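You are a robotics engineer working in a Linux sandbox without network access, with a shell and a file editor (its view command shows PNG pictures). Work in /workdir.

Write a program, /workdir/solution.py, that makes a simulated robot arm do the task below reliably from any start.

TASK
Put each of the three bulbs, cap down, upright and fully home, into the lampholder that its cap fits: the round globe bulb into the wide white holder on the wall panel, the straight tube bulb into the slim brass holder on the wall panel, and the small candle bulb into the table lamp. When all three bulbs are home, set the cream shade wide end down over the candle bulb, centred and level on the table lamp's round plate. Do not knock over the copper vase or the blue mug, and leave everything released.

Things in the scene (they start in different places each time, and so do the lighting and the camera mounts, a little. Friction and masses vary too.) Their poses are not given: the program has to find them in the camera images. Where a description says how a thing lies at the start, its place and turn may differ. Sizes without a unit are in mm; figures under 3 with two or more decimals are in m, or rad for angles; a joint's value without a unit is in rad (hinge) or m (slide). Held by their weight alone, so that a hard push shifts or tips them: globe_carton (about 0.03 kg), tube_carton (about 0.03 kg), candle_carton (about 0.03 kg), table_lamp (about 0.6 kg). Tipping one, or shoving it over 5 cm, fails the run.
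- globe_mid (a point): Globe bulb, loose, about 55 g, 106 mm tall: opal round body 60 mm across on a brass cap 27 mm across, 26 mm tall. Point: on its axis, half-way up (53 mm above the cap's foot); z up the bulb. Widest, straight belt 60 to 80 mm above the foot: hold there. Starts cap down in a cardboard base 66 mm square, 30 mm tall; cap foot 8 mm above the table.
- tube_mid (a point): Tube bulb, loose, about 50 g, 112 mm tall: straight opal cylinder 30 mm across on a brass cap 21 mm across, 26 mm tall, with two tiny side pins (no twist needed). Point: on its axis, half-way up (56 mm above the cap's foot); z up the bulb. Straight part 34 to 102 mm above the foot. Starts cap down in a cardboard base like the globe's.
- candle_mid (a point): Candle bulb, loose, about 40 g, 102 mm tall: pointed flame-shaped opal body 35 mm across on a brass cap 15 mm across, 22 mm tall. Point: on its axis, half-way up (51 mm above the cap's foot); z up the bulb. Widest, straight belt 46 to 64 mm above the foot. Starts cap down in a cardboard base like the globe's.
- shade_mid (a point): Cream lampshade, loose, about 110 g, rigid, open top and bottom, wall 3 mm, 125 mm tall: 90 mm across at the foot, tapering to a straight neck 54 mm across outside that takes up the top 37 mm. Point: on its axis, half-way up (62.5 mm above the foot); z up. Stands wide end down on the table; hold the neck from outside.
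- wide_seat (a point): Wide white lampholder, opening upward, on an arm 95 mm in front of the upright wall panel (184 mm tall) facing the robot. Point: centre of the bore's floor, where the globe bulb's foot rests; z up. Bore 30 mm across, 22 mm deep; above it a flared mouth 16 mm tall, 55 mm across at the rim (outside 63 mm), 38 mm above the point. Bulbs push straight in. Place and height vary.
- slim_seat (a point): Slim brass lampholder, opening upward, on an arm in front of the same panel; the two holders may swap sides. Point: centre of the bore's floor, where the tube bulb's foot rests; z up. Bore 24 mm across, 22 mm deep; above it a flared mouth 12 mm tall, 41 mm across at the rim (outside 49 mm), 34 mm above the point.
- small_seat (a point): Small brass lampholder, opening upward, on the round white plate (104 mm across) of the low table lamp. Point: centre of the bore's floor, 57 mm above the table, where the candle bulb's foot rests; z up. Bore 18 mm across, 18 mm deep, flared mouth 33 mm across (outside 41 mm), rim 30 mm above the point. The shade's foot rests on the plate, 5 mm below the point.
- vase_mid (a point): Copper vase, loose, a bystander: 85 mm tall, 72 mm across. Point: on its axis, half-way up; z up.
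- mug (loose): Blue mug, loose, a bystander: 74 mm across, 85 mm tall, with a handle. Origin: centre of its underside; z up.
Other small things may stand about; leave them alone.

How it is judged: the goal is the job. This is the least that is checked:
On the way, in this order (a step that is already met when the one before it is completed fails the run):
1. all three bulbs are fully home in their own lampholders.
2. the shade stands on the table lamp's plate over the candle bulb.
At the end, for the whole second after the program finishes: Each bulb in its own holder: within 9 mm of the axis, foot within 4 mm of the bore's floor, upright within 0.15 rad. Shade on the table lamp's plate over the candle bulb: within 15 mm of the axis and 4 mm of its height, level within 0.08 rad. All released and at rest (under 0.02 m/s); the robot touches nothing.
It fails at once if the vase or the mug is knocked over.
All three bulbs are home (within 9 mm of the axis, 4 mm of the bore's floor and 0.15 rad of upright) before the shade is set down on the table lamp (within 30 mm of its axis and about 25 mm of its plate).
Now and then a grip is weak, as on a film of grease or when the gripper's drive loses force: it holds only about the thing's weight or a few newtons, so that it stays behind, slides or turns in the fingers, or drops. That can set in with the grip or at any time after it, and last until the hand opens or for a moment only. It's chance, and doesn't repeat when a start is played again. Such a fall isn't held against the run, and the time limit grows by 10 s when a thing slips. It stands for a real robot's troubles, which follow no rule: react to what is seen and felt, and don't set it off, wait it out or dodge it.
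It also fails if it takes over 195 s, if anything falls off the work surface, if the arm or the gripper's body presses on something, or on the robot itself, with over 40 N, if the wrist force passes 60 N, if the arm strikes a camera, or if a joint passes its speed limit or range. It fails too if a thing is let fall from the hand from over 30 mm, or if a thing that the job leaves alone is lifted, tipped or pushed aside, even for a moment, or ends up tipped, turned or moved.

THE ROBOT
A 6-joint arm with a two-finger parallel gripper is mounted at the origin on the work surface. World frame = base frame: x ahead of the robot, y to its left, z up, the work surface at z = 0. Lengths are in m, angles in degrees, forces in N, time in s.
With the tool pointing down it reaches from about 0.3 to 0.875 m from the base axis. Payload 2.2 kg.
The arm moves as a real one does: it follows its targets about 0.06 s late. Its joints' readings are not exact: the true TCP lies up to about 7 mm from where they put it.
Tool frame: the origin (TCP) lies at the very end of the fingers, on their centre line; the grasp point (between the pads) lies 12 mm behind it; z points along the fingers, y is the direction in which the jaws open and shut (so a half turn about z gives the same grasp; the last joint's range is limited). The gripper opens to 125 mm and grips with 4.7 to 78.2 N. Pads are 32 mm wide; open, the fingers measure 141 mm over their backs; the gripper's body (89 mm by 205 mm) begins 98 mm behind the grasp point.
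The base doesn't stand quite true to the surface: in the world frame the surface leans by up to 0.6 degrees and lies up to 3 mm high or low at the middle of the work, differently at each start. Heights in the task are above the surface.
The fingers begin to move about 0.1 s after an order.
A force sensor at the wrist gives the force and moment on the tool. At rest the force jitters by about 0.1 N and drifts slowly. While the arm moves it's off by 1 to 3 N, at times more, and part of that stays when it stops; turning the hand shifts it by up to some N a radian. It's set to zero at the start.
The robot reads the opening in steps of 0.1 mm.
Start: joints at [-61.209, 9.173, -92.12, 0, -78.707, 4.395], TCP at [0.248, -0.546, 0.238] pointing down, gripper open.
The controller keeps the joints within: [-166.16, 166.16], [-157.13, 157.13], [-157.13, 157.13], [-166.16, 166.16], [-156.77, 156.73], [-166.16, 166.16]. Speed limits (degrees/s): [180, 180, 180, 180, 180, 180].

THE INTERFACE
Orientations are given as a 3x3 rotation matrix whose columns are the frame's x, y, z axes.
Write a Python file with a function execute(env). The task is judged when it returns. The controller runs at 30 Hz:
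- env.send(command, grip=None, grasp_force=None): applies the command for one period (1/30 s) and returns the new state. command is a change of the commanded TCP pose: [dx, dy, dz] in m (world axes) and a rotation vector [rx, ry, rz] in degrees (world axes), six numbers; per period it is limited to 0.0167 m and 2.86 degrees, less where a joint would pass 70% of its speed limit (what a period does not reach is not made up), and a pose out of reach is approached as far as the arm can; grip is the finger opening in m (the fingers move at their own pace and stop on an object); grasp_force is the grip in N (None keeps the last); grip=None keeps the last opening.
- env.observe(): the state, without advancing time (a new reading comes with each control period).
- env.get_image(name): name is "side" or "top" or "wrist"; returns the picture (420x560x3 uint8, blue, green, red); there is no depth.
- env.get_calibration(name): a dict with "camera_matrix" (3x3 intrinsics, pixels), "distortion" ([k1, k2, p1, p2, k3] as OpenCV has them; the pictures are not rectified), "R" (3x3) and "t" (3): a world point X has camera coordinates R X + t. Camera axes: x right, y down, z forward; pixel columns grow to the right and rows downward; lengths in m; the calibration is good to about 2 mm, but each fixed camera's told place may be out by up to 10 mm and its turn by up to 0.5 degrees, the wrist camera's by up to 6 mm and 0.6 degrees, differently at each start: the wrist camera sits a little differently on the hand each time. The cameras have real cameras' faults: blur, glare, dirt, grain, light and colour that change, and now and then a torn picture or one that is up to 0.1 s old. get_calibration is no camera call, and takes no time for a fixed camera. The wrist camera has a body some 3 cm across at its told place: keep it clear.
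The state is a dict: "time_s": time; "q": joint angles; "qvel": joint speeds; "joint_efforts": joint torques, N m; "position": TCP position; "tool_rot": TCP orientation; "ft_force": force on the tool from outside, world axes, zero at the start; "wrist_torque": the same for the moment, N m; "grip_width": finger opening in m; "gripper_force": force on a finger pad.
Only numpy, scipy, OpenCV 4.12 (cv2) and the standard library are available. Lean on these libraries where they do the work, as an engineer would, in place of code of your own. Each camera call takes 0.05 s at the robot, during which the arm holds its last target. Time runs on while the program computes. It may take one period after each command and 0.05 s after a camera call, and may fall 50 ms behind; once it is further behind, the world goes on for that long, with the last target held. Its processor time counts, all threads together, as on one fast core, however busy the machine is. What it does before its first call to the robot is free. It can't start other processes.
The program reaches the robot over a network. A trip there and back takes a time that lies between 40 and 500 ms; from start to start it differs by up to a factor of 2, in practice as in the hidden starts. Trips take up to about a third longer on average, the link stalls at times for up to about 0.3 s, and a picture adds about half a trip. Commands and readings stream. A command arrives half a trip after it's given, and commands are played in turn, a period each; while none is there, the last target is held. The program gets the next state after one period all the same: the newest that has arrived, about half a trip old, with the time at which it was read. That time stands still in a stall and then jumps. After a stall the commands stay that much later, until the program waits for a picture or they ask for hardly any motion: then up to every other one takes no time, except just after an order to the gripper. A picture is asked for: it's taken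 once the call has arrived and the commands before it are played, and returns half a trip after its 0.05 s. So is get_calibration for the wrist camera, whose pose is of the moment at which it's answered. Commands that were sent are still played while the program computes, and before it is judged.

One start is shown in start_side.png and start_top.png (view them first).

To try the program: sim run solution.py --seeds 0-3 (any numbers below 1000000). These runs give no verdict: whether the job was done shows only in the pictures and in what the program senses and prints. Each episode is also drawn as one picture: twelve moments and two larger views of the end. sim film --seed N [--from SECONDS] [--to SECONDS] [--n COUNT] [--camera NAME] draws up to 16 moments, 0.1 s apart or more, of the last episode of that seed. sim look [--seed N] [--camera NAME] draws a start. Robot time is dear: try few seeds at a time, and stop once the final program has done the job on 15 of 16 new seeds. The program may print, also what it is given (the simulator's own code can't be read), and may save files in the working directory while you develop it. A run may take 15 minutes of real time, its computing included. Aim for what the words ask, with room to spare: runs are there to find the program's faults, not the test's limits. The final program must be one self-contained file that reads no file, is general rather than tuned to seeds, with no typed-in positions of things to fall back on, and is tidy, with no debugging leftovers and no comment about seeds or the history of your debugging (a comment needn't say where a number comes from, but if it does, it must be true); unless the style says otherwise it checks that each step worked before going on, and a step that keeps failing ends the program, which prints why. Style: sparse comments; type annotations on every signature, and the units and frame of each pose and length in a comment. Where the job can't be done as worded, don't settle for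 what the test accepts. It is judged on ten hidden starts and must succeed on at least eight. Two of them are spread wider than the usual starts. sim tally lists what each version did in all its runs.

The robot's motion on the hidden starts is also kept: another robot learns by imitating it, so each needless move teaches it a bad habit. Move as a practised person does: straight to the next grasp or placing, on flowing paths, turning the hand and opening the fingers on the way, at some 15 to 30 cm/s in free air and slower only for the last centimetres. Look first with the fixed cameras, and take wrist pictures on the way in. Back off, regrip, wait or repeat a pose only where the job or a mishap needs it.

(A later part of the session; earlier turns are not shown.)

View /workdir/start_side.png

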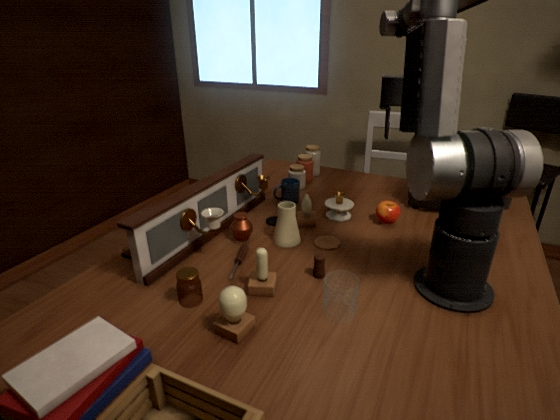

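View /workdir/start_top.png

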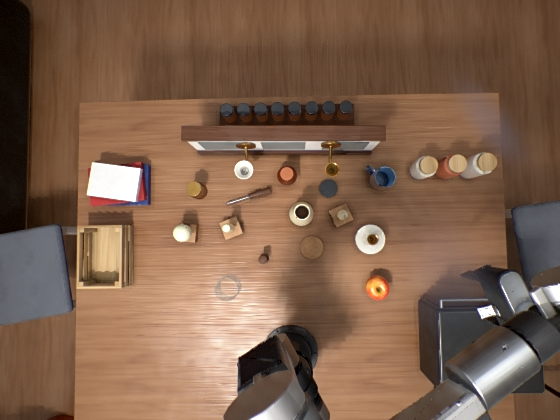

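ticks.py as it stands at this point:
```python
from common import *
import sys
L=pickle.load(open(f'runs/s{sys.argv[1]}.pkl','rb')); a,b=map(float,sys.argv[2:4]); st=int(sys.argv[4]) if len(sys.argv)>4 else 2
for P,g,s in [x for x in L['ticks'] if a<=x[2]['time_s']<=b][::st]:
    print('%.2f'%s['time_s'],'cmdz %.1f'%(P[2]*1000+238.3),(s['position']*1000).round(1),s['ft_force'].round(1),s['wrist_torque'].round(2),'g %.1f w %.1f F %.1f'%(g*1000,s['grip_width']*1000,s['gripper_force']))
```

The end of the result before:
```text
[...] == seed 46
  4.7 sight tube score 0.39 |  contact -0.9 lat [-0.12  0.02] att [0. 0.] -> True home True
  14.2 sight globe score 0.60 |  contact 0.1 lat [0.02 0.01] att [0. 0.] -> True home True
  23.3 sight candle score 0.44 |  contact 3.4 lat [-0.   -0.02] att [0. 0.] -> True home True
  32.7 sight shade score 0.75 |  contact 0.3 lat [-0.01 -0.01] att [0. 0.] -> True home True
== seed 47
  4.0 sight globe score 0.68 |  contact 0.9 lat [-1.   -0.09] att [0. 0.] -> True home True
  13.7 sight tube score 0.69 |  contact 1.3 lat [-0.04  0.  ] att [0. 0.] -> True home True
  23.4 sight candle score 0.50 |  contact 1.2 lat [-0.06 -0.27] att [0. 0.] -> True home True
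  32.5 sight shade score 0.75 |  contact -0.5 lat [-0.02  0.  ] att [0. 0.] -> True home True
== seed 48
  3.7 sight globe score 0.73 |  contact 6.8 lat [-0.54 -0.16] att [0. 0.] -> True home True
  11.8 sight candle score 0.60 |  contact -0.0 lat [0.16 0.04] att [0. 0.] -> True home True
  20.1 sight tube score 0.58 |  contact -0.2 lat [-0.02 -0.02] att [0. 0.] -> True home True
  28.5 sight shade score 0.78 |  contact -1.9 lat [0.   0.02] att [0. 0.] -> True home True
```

```bash
cd /workdir && for s in 43 44 45 46 47 48; do cp runs/s$s.pkl old/n$s.pkl; done; cat > ends.py <<'P'
import cv2,numpy as np,sys,glob
out=[]
for s in sys.argv[1:]:
    f=sorted(glob.glob(f'pics/film_*_{s}.png'),key=lambda p:int(p.split('_')[1]))[-1]; im=cv2.imread(f)
    a=cv2.resize(im[450+60:450+200,900+50:900+220],None,fx=2.5,fy=2.5,interpolation=cv2.INTER_CUBIC); w=cv2.resize(im[675:1000,100:500],(430,350)); t=cv2.resize(im[780:980,720:1020],(525,350),interpolation=cv2.INTER_CUBIC)
    z=np.hstack([a,w,t]); cv2.putText(z,s,(5,25),0,.9,(0,255,0),2); out.append(cv2.resize(z,None,fx=.7,fy=.7,interpolation=cv2.INTER_AREA))
out+=[out[0]*0]*(len(out)%2)
cv2.imwrite('m1.png',np.vstack([np.hstack(out[i:i+2]) for i in range(0,len(out),2)]))
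P
python3 ends.py 32 33 34 35 36 37 38 39 43 44 45 46 47 48; python3 ticks.py 47 4 13.5 3; sim tally | tail -5
```

View /workdir/m1.png

```text
4.62 cmdz 154.2 [ 467.  -230.   154.5] [ 0.2  0.2 -0.1] [0.05 0.02 0.02] g 88.0 w 88.0 F 0.0
4.71 cmdz 151.1 [ 467.  -230.1  154.5] [ 0.2  0.2 -0.1] [0.03 0.03 0.01] g 88.0 w 88.0 F 0.0
4.78 cmdz 140.9 [ 467.1 -230.1  154.5] [ 0.2  0.3 -0.1] [0.05 0.02 0.  ] g 88.0 w 88.0 F 0.0
4.92 cmdz 124.5 [ 467.1 -230.2  154.5] [ 0.1  0.2 -0.1] [ 0.04 -0.   -0.  ] g 88.0 w 88.0 F 0.0
4.92 cmdz 108.1 [ 467.1 -230.2  154.5] [ 0.1  0.2 -0.1] [ 0.04 -0.   -0.  ] g 88.0 w 88.0 F 0.0
5.11 cmdz 92.1 [ 468.8 -231.1  152.6] [ 1.1 -0.2  1.9] [ 0.01 -0.08  0.02] g 88.0 w 88.0 F 0.0
5.23 cmdz 76.2 [ 462.9 -228.8  143.6] [-1.7  1.  -1.7] [0.14 0.23 0.02] g 88.0 w 88.0 F 0.0
5.31 cmdz 63.3 [ 465.8 -230.3  140.4] [ 1.9 -0.5  5.1] [-0.05 -0.21  0.03] g 88.0 w 88.0 F 0.0
5.42 cmdz 57.7 [ 458.9 -228.   119.1] [ 0.4  0.9 -0.4] [0.06 0.08 0.  ] g 88.0 w 88.0 F 0.0
5.53 cmdz 57.0 [ 456.3 -227.    99.8] [ 0.1 -0.1 -0.2] [0.03 0.03 0.  ] g 88.0 w 88.0 F 0.0
5.62 cmdz 57.0 [ 457.2 -227.4   85.6] [0.8 0.2 0.5] [ 0.02 -0.03  0.  ] g 65.1 w 88.0 F 0.0
5.72 cmdz 57.0 [ 456.7 -227.2   68.6] [ 0.8  0.2 -0.1] [ 0.05 -0.04  0.01] g 42.2 w 88.0 F 0.0
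5.83 cmdz 57.0 [ 455.7 -226.8   57.2] [ 0.1  0.5 -1.6] [0.04 0.01 0.02] g 27.0 w 88.0 F 0.0
5.92 cmdz 57.0 [ 456.7 -227.2   55.8] [ 0.2  0.1 -0.7] [0.03 0.   0.01] g 27.0 w 88.0 F 0.0
6.01 cmdz 57.7 [ 457.7 -227.7   56.5] [ 0.8 -0.1  0.1] [ 0.01 -0.08  0.02] g 27.0 w 86.9 F 0.0
6.12 cmdz 63.0 [ 457.6 -227.6   56.6] [ 0.5  0.3 -0.1] [ 0.04 -0.03  0.  ] g 27.0 w 68.0 F 0.0
6.22 cmdz 76.4 [ 457.6 -227.7   56.9] [-0.3 -0.1  1. ] [-0.    0.02  0.02] g 27.0 w 59.9 F 10.0
6.33 cmdz 97.7 [ 457.7 -227.5   56.9] [0.1 0.1 0.1] [-0.05  0.    0.01] g 27.0 w 59.9 F 10.0
6.42 cmdz 124.7 [ 457.8 -227.3   57. ] [ 0.3  0.2 -0.9] [0.04 0.   0.  ] g 27.0 w 59.9 F 10.0
6.52 cmdz 151.2 [ 456.9 -226.9   59.1] [ 0.5  0.3 -2.6] [ 0.04  0.01 -0.  ] g 27.0 w 59.9 F 10.0
6.63 cmdz 170.5 [ 456.6 -226.7   72.4] [ 0.5  0.9 -1.8] [ 0.04  0.01 -0.  ] g 27.0 w 59.9 F 10.0
6.72 cmdz 181.6 [ 457.3 -226.9   89.2] [ 0.8  0.4 -1.5] [ 0.02 -0.03  0.01] g 27.0 w 59.9 F 10.0
6.83 cmdz 187.2 [ 457.8 -227.1  120.3] [-0.1  0.1 -1.7] [0.04 0.   0.01] g 27.0 w 59.9 F 10.0
6.92 cmdz 192.8 [ 459.2 -227.2  146.6] [ 0.5 -1.9  0.3] [-0.1   0.04  0.02] g 27.0 w 59.9 F 10.0
7.01 cmdz 198.3 [ 462.  -222.3  166.4] [ 0.2 -1.2  1.3] [-0.16  0.07  0.01] g 27.0 w 59.9 F 10.0
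7.12 cmdz 203.9 [ 468.9 -202.7  182.8] [ 0.4 -1.2  0.4] [-0.13  0.08  0.01] g 27.0 w 59.9 F 10.0
7.22 cmdz 209.4 [ 476.7 -179.   188.1] [ 1.4 -0.4 -0.5] [ 0.03 -0.02  0.01] g 27.0 w 59.9 F 10.0
7.32 cmdz 215.0 [ 484.9 -152.1  192.3] [ 0.8 -0.9 -1.6] [0.05 0.03 0.01] g 27.0 w 59.9 F 10.0
7.41 cmdz 220.5 [ 493.5 -128.1  197.5] [ 0.9 -0.3 -1. ] [ 0.03 -0.    0.01] g 27.0 w 59.9 F 10.0
7.53 cmdz 226.1 [504.6 -97.8 204.9] [ 1.2 -0.7 -1.2] [ 0.02 -0.02  0.02] g 27.0 w 59.9 F 10.0
7.61 cmdz 231.6 [512.1 -76.2 209.4] [ 0.1  0.6 -0.4] [ 0.04  0.   -0.  ] g 27.0 w 59.9 F 10.0
7.72 cmdz 237.2 [522.7 -46.  215.8] [ 0.8  0.7 -0.4] [0.02 0.01 0.03] g 27.0 w 59.9 F 10.0
7.81 cmdz 242.6 [530.3 -24.4 220.4] [ 0.   0.1 -0.9] [0.03 0.03 0.02] g 27.0 w 59.9 F 10.0
7.93 cmdz 246.8 [541.7   8.  227.2] [-0.6 -0.4 -1.1] [0.02 0.   0.01] g 27.0 w 59.9 F 10.0
8.03 cmdz 249.5 [550.   31.7 232.2] [ 1.2 -0.6 -0.4] [ 0.    0.01 -0.  ] g 27.0 w 59.9 F 10.0
8.12 cmdz 250.6 [558.4  55.4 237.2] [ 0.4 -0.3 -0.9] [0.03 0.01 0.02] g 27.0 w 59.9 F 10.0
8.22 cmdz 250.7 [568.2  83.2 243. ] [ 0.4  0.5 -1.3] [ 0.07 -0.02  0.  ] g 27.0 w 59.9 F 10.0
8.32 cmdz 250.7 [576.1 105.5 247.5] [ 1.5  2.3 -0.2] [ 0.17 -0.05  0.02] g 27.0 w 59.9 F 10.0
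9.06 cmdz 250.7 [583.2 126.8 250.9] [ 0.3  0.2 -0.8] [0.04 0.   0.01] g 27.0 w 59.9 F 10.0
9.15 cmdz 250.7 [583.3 126.8 250.9] [ 0.5  0.  -0.9] [ 0.   -0.01  0.02] g 27.0 w 59.9 F 10.0
9.26 cmdz 250.7 [583.4 127.  250.9] [ 0.3  0.2 -1. ] [ 0.02  0.   -0.01] g 27.0 w 59.9 F 10.0
9.35 cmdz 250.7 [583.4 127.  250.9] [-0.   0.  -1.1] [0.01 0.03 0.02] g 27.0 w 59.9 F 10.0
9.47 cmdz 248.1 [586.9 128.3 251.3] [-0.3 -1.  -0.7] [-0.08  0.1  -0.  ] g 27.0 w 59.9 F 10.0
9.55 cmdz 238.0 [594.2 133.4 251.6] [-0.9 -0.7 -1.2] [-0.06  0.14  0.01] g 27.0 w 59.9 F 10.0
9.67 cmdz 226.1 [611.1 145.7 251.1] [-0.   0.4 -0.6] [-0.    0.03  0.  ] g 27.0 w 59.9 F 10.0
9.75 cmdz 216.4 [624.5 155.6 250.1] [ 0.2 -0.2  0.2] [ 0.07 -0.07 -0.  ] g 27.0 w 59.9 F 10.0
9.84 cmdz 210.8 [635.9 163.9 246.7] [2.2 1.4 0.9] [ 0.15 -0.16  0.02] g 27.0 w 59.9 F 10.0
9.92 cmdz 205.8 [639.  166.7 238.5] [ 1.7  0.5 -0.9] [ 0.1  -0.12  0.01] g 27.0 w 59.9 F 10.0
10.07 cmdz 200.8 [637.9 166.4 221.4] [ 0.1  0.3 -1.2] [-0.01  0.    0.02] g 27.0 w 59.9 F 10.0
10.14 cmdz 195.8 [637.2 166.3 214.9] [ 0.   0.3 -1.9] [0.05 0.01 0.02] g 27.0 w 59.9 F 10.0
10.26 cmdz 190.8 [638.  166.5 209.7] [ 0.5  0.2 -0.6] [ 0.04 -0.   -0.  ] g 27.0 w 59.9 F 10.0
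10.36 cmdz 186.2 [638.6 166.7 205.4] [ 0.3  0.2 -0.6] [ 0.02 -0.01  0.01] g 27.0 w 59.9 F 10.0
10.45 cmdz 183.7 [638.4 166.5 200.3] [0.3 0.1 0.1] [-0.16 -0.05  0.01] g 27.0 w 59.9 F 10.0
10.56 cmdz 182.4 [638.4 165.7 194.8] [ 1.3 -2.7  0.2] [-0.79 -0.09  0.  ] g 27.0 w 59.9 F 10.0
10.65 cmdz 181.1 [638.2 165.7 189.7] [ 0.4 -2.7  0. ] [-0.74 -0.12  0.  ] g 27.0 w 59.9 F 10.0
10.76 cmdz 179.8 [638.  165.7 184.8] [ 0.9 -2.8 -0.4] [-0.89 -0.14 -0.01] g 27.0 w 59.9 F 10.0
10.87 cmdz 178.5 [638.  165.8 183.1] [ 0.7 -3.1  0.1] [-1.03 -0.13  0.  ] g 27.0 w 59.9 F 10.0
10.93 cmdz 177.2 [638.3 165.8 182.8] [ 0.5 -3.4  0.7] [-1.17 -0.05 -0.02] g 27.0 w 59.9 F 10.0
11.05 cmdz 175.9 [638.2 165.8 181.4] [ 0.6 -4.2  0.4] [-1.41 -0.04 -0.02] g 27.0 w 59.9 F 9.9
11.11 cmdz 174.6 [638.2 165.8 180.5] [ 0.5 -4.7  0.6] [-1.48 -0.05 -0.  ] g 27.0 w 59.9 F 9.9
11.26 cmdz 173.8 [638.9 165.9 180. ] [-0.1 -5.5  6.7] [-1.74  0.1  -0.  ] g 88.0 w 59.9 F 9.9
11.35 cmdz 175.2 [639.4 165.9 179.9] [-0.6 -5.6 10.1] [-1.84  0.25 -0.01] g 88.0 w 59.9 F 9.9
11.46 cmdz 178.8 [639.9 166.  179.7] [-1.3 -5.2 13.6] [-1.77  0.4  -0.  ] g 88.0 w 59.9 F 9.9
11.56 cmdz 179.7 [640.2 166.3 179.5] [-2.  -4.8 16.6] [-1.53  0.56  0.01] g 88.0 w 59.8 F 9.9
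11.62 cmdz 179.7 [640.3 166.4 179.4] [-2.2 -4.9 17. ] [-1.57  0.62  0.03] g 88.0 w 59.8 F 9.9
11.76 cmdz 181.3 [637.  169.8 174.6] [-0.9  0.  -2.3] [0.03 0.16 0.  ] g 88.0 w 81.4 F 0.0
11.85 cmdz 189.3 [637.9 169.  178.1] [ 0.6 -0.1  0.7] [-0.02 -0.    0.01] g 88.0 w 87.0 F 0.0
11.93 cmdz 205.3 [637.2 168.8 178.3] [-0.   0.6 -0.3] [0.05 0.02 0.01] g 88.0 w 87.8 F 0.0
12.01 cmdz 228.2 [637.2 168.1 178.3] [ 0.4 -0.  -0.1] [-0.01 -0.02  0.01] g 88.0 w 88.0 F 0.0
12.16 cmdz 248.5 [636.5 167.7 181.3] [-0.1  0.2 -1.7] [0.02 0.01 0.02] g 88.0 w 88.0 F 0.0
12.27 cmdz 259.6 [636.3 167.6 193.3] [ 0.1  0.  -2.2] [ 0.05  0.   -0.  ] g 87.4 w 88.0 F 0.0
12.35 cmdz 261.8 [637.  167.6 210. ] [ 0.6  0.  -1.9] [ 0.04 -0.    0.01] g 85.8 w 88.0 F 0.0
12.47 cmdz 260.1 [637.8 167.8 239.1] [ 1.2 -1.7  0.5] [-0.06 -0.09  0.02] g 83.3 w 88.0 F 0.0
12.53 cmdz 253.5 [635.4 170.5 253.1] [ 2.9 -1.8  3. ] [-0.18 -0.17  0.01] g 80.1 w 88.0 F 0.0
12.64 cmdz 241.8 [622.4 184.8 264.5] [ 2.4 -0.5  1.3] [-0.09 -0.15 -0.  ] g 76.4 w 87.7 F 0.0
12.75 cmdz 227.8 [599.7 205.6 264.7] [-0.8 -0.1  0.6] [0.   0.05 0.  ] g 72.5 w 86.5 F 0.0
12.82 cmdz 213.9 [584.2 221.  262.7] [0.5 0.7 0.4] [0.02 0.01 0.02] g 68.6 w 85.1 F 0.0
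12.96 cmdz 200.0 [559.1 247.4 253.8] [0.7 0.5 0.4] [ 0.06 -0.   -0.02] g 65.0 w 81.3 F 0.0
13.05 cmdz 186.1 [544.3 262.1 242.9] [ 0.4 -1.   1.2] [-0.06 -0.11  0.02] g 62.0 w 78.2 F 0.0
13.14 cmdz 172.4 [528.2 277.9 229.4] [ 0.6  1.  -0.8] [0.08 0.03 0.02] g 59.6 w 75.0 F 0.0
13.27 cmdz 161.0 [506.8 299.1 211.7] [-0.1 -0.  -0.1] [ 0.02 -0.    0.02] g 58.4 w 70.1 F 0.0
13.36 cmdz 153.6 [491.2 315.1 199.1] [-0.1 -0.1  0.6] [ 0.   -0.    0.01] g 58.1 w 66.7 F 0.0
13.47 cmdz 150.2 [472.7 333.8 184. ] [0.4 0.8 0.1] [ 0.03  0.   -0.  ] g 58.0 w 63.1 F 0.0
version 11, dev.py: 1 runs, on seeds 40; peak wrist force 47 N, highest fall 112 mm, largest shift of a thing to be left alone 58 mm
version 12, dev.py: 1 runs, on seeds 41; peak wrist force 23 N, highest fall 73 mm, largest shift of a thing to be left alone 6 mm
version 13, dev.py: 1 runs, on seeds 42; peak wrist force 61 N, highest fall 139 mm, largest shift of a thing to be left alone 33 mm
version 14, dev.py: 6 runs, on seeds 43-48; peak wrist force 23 N, highest fall 0 mm, largest shift of a thing to be left alone 4 mm
The program as it stands hasn't run.
```

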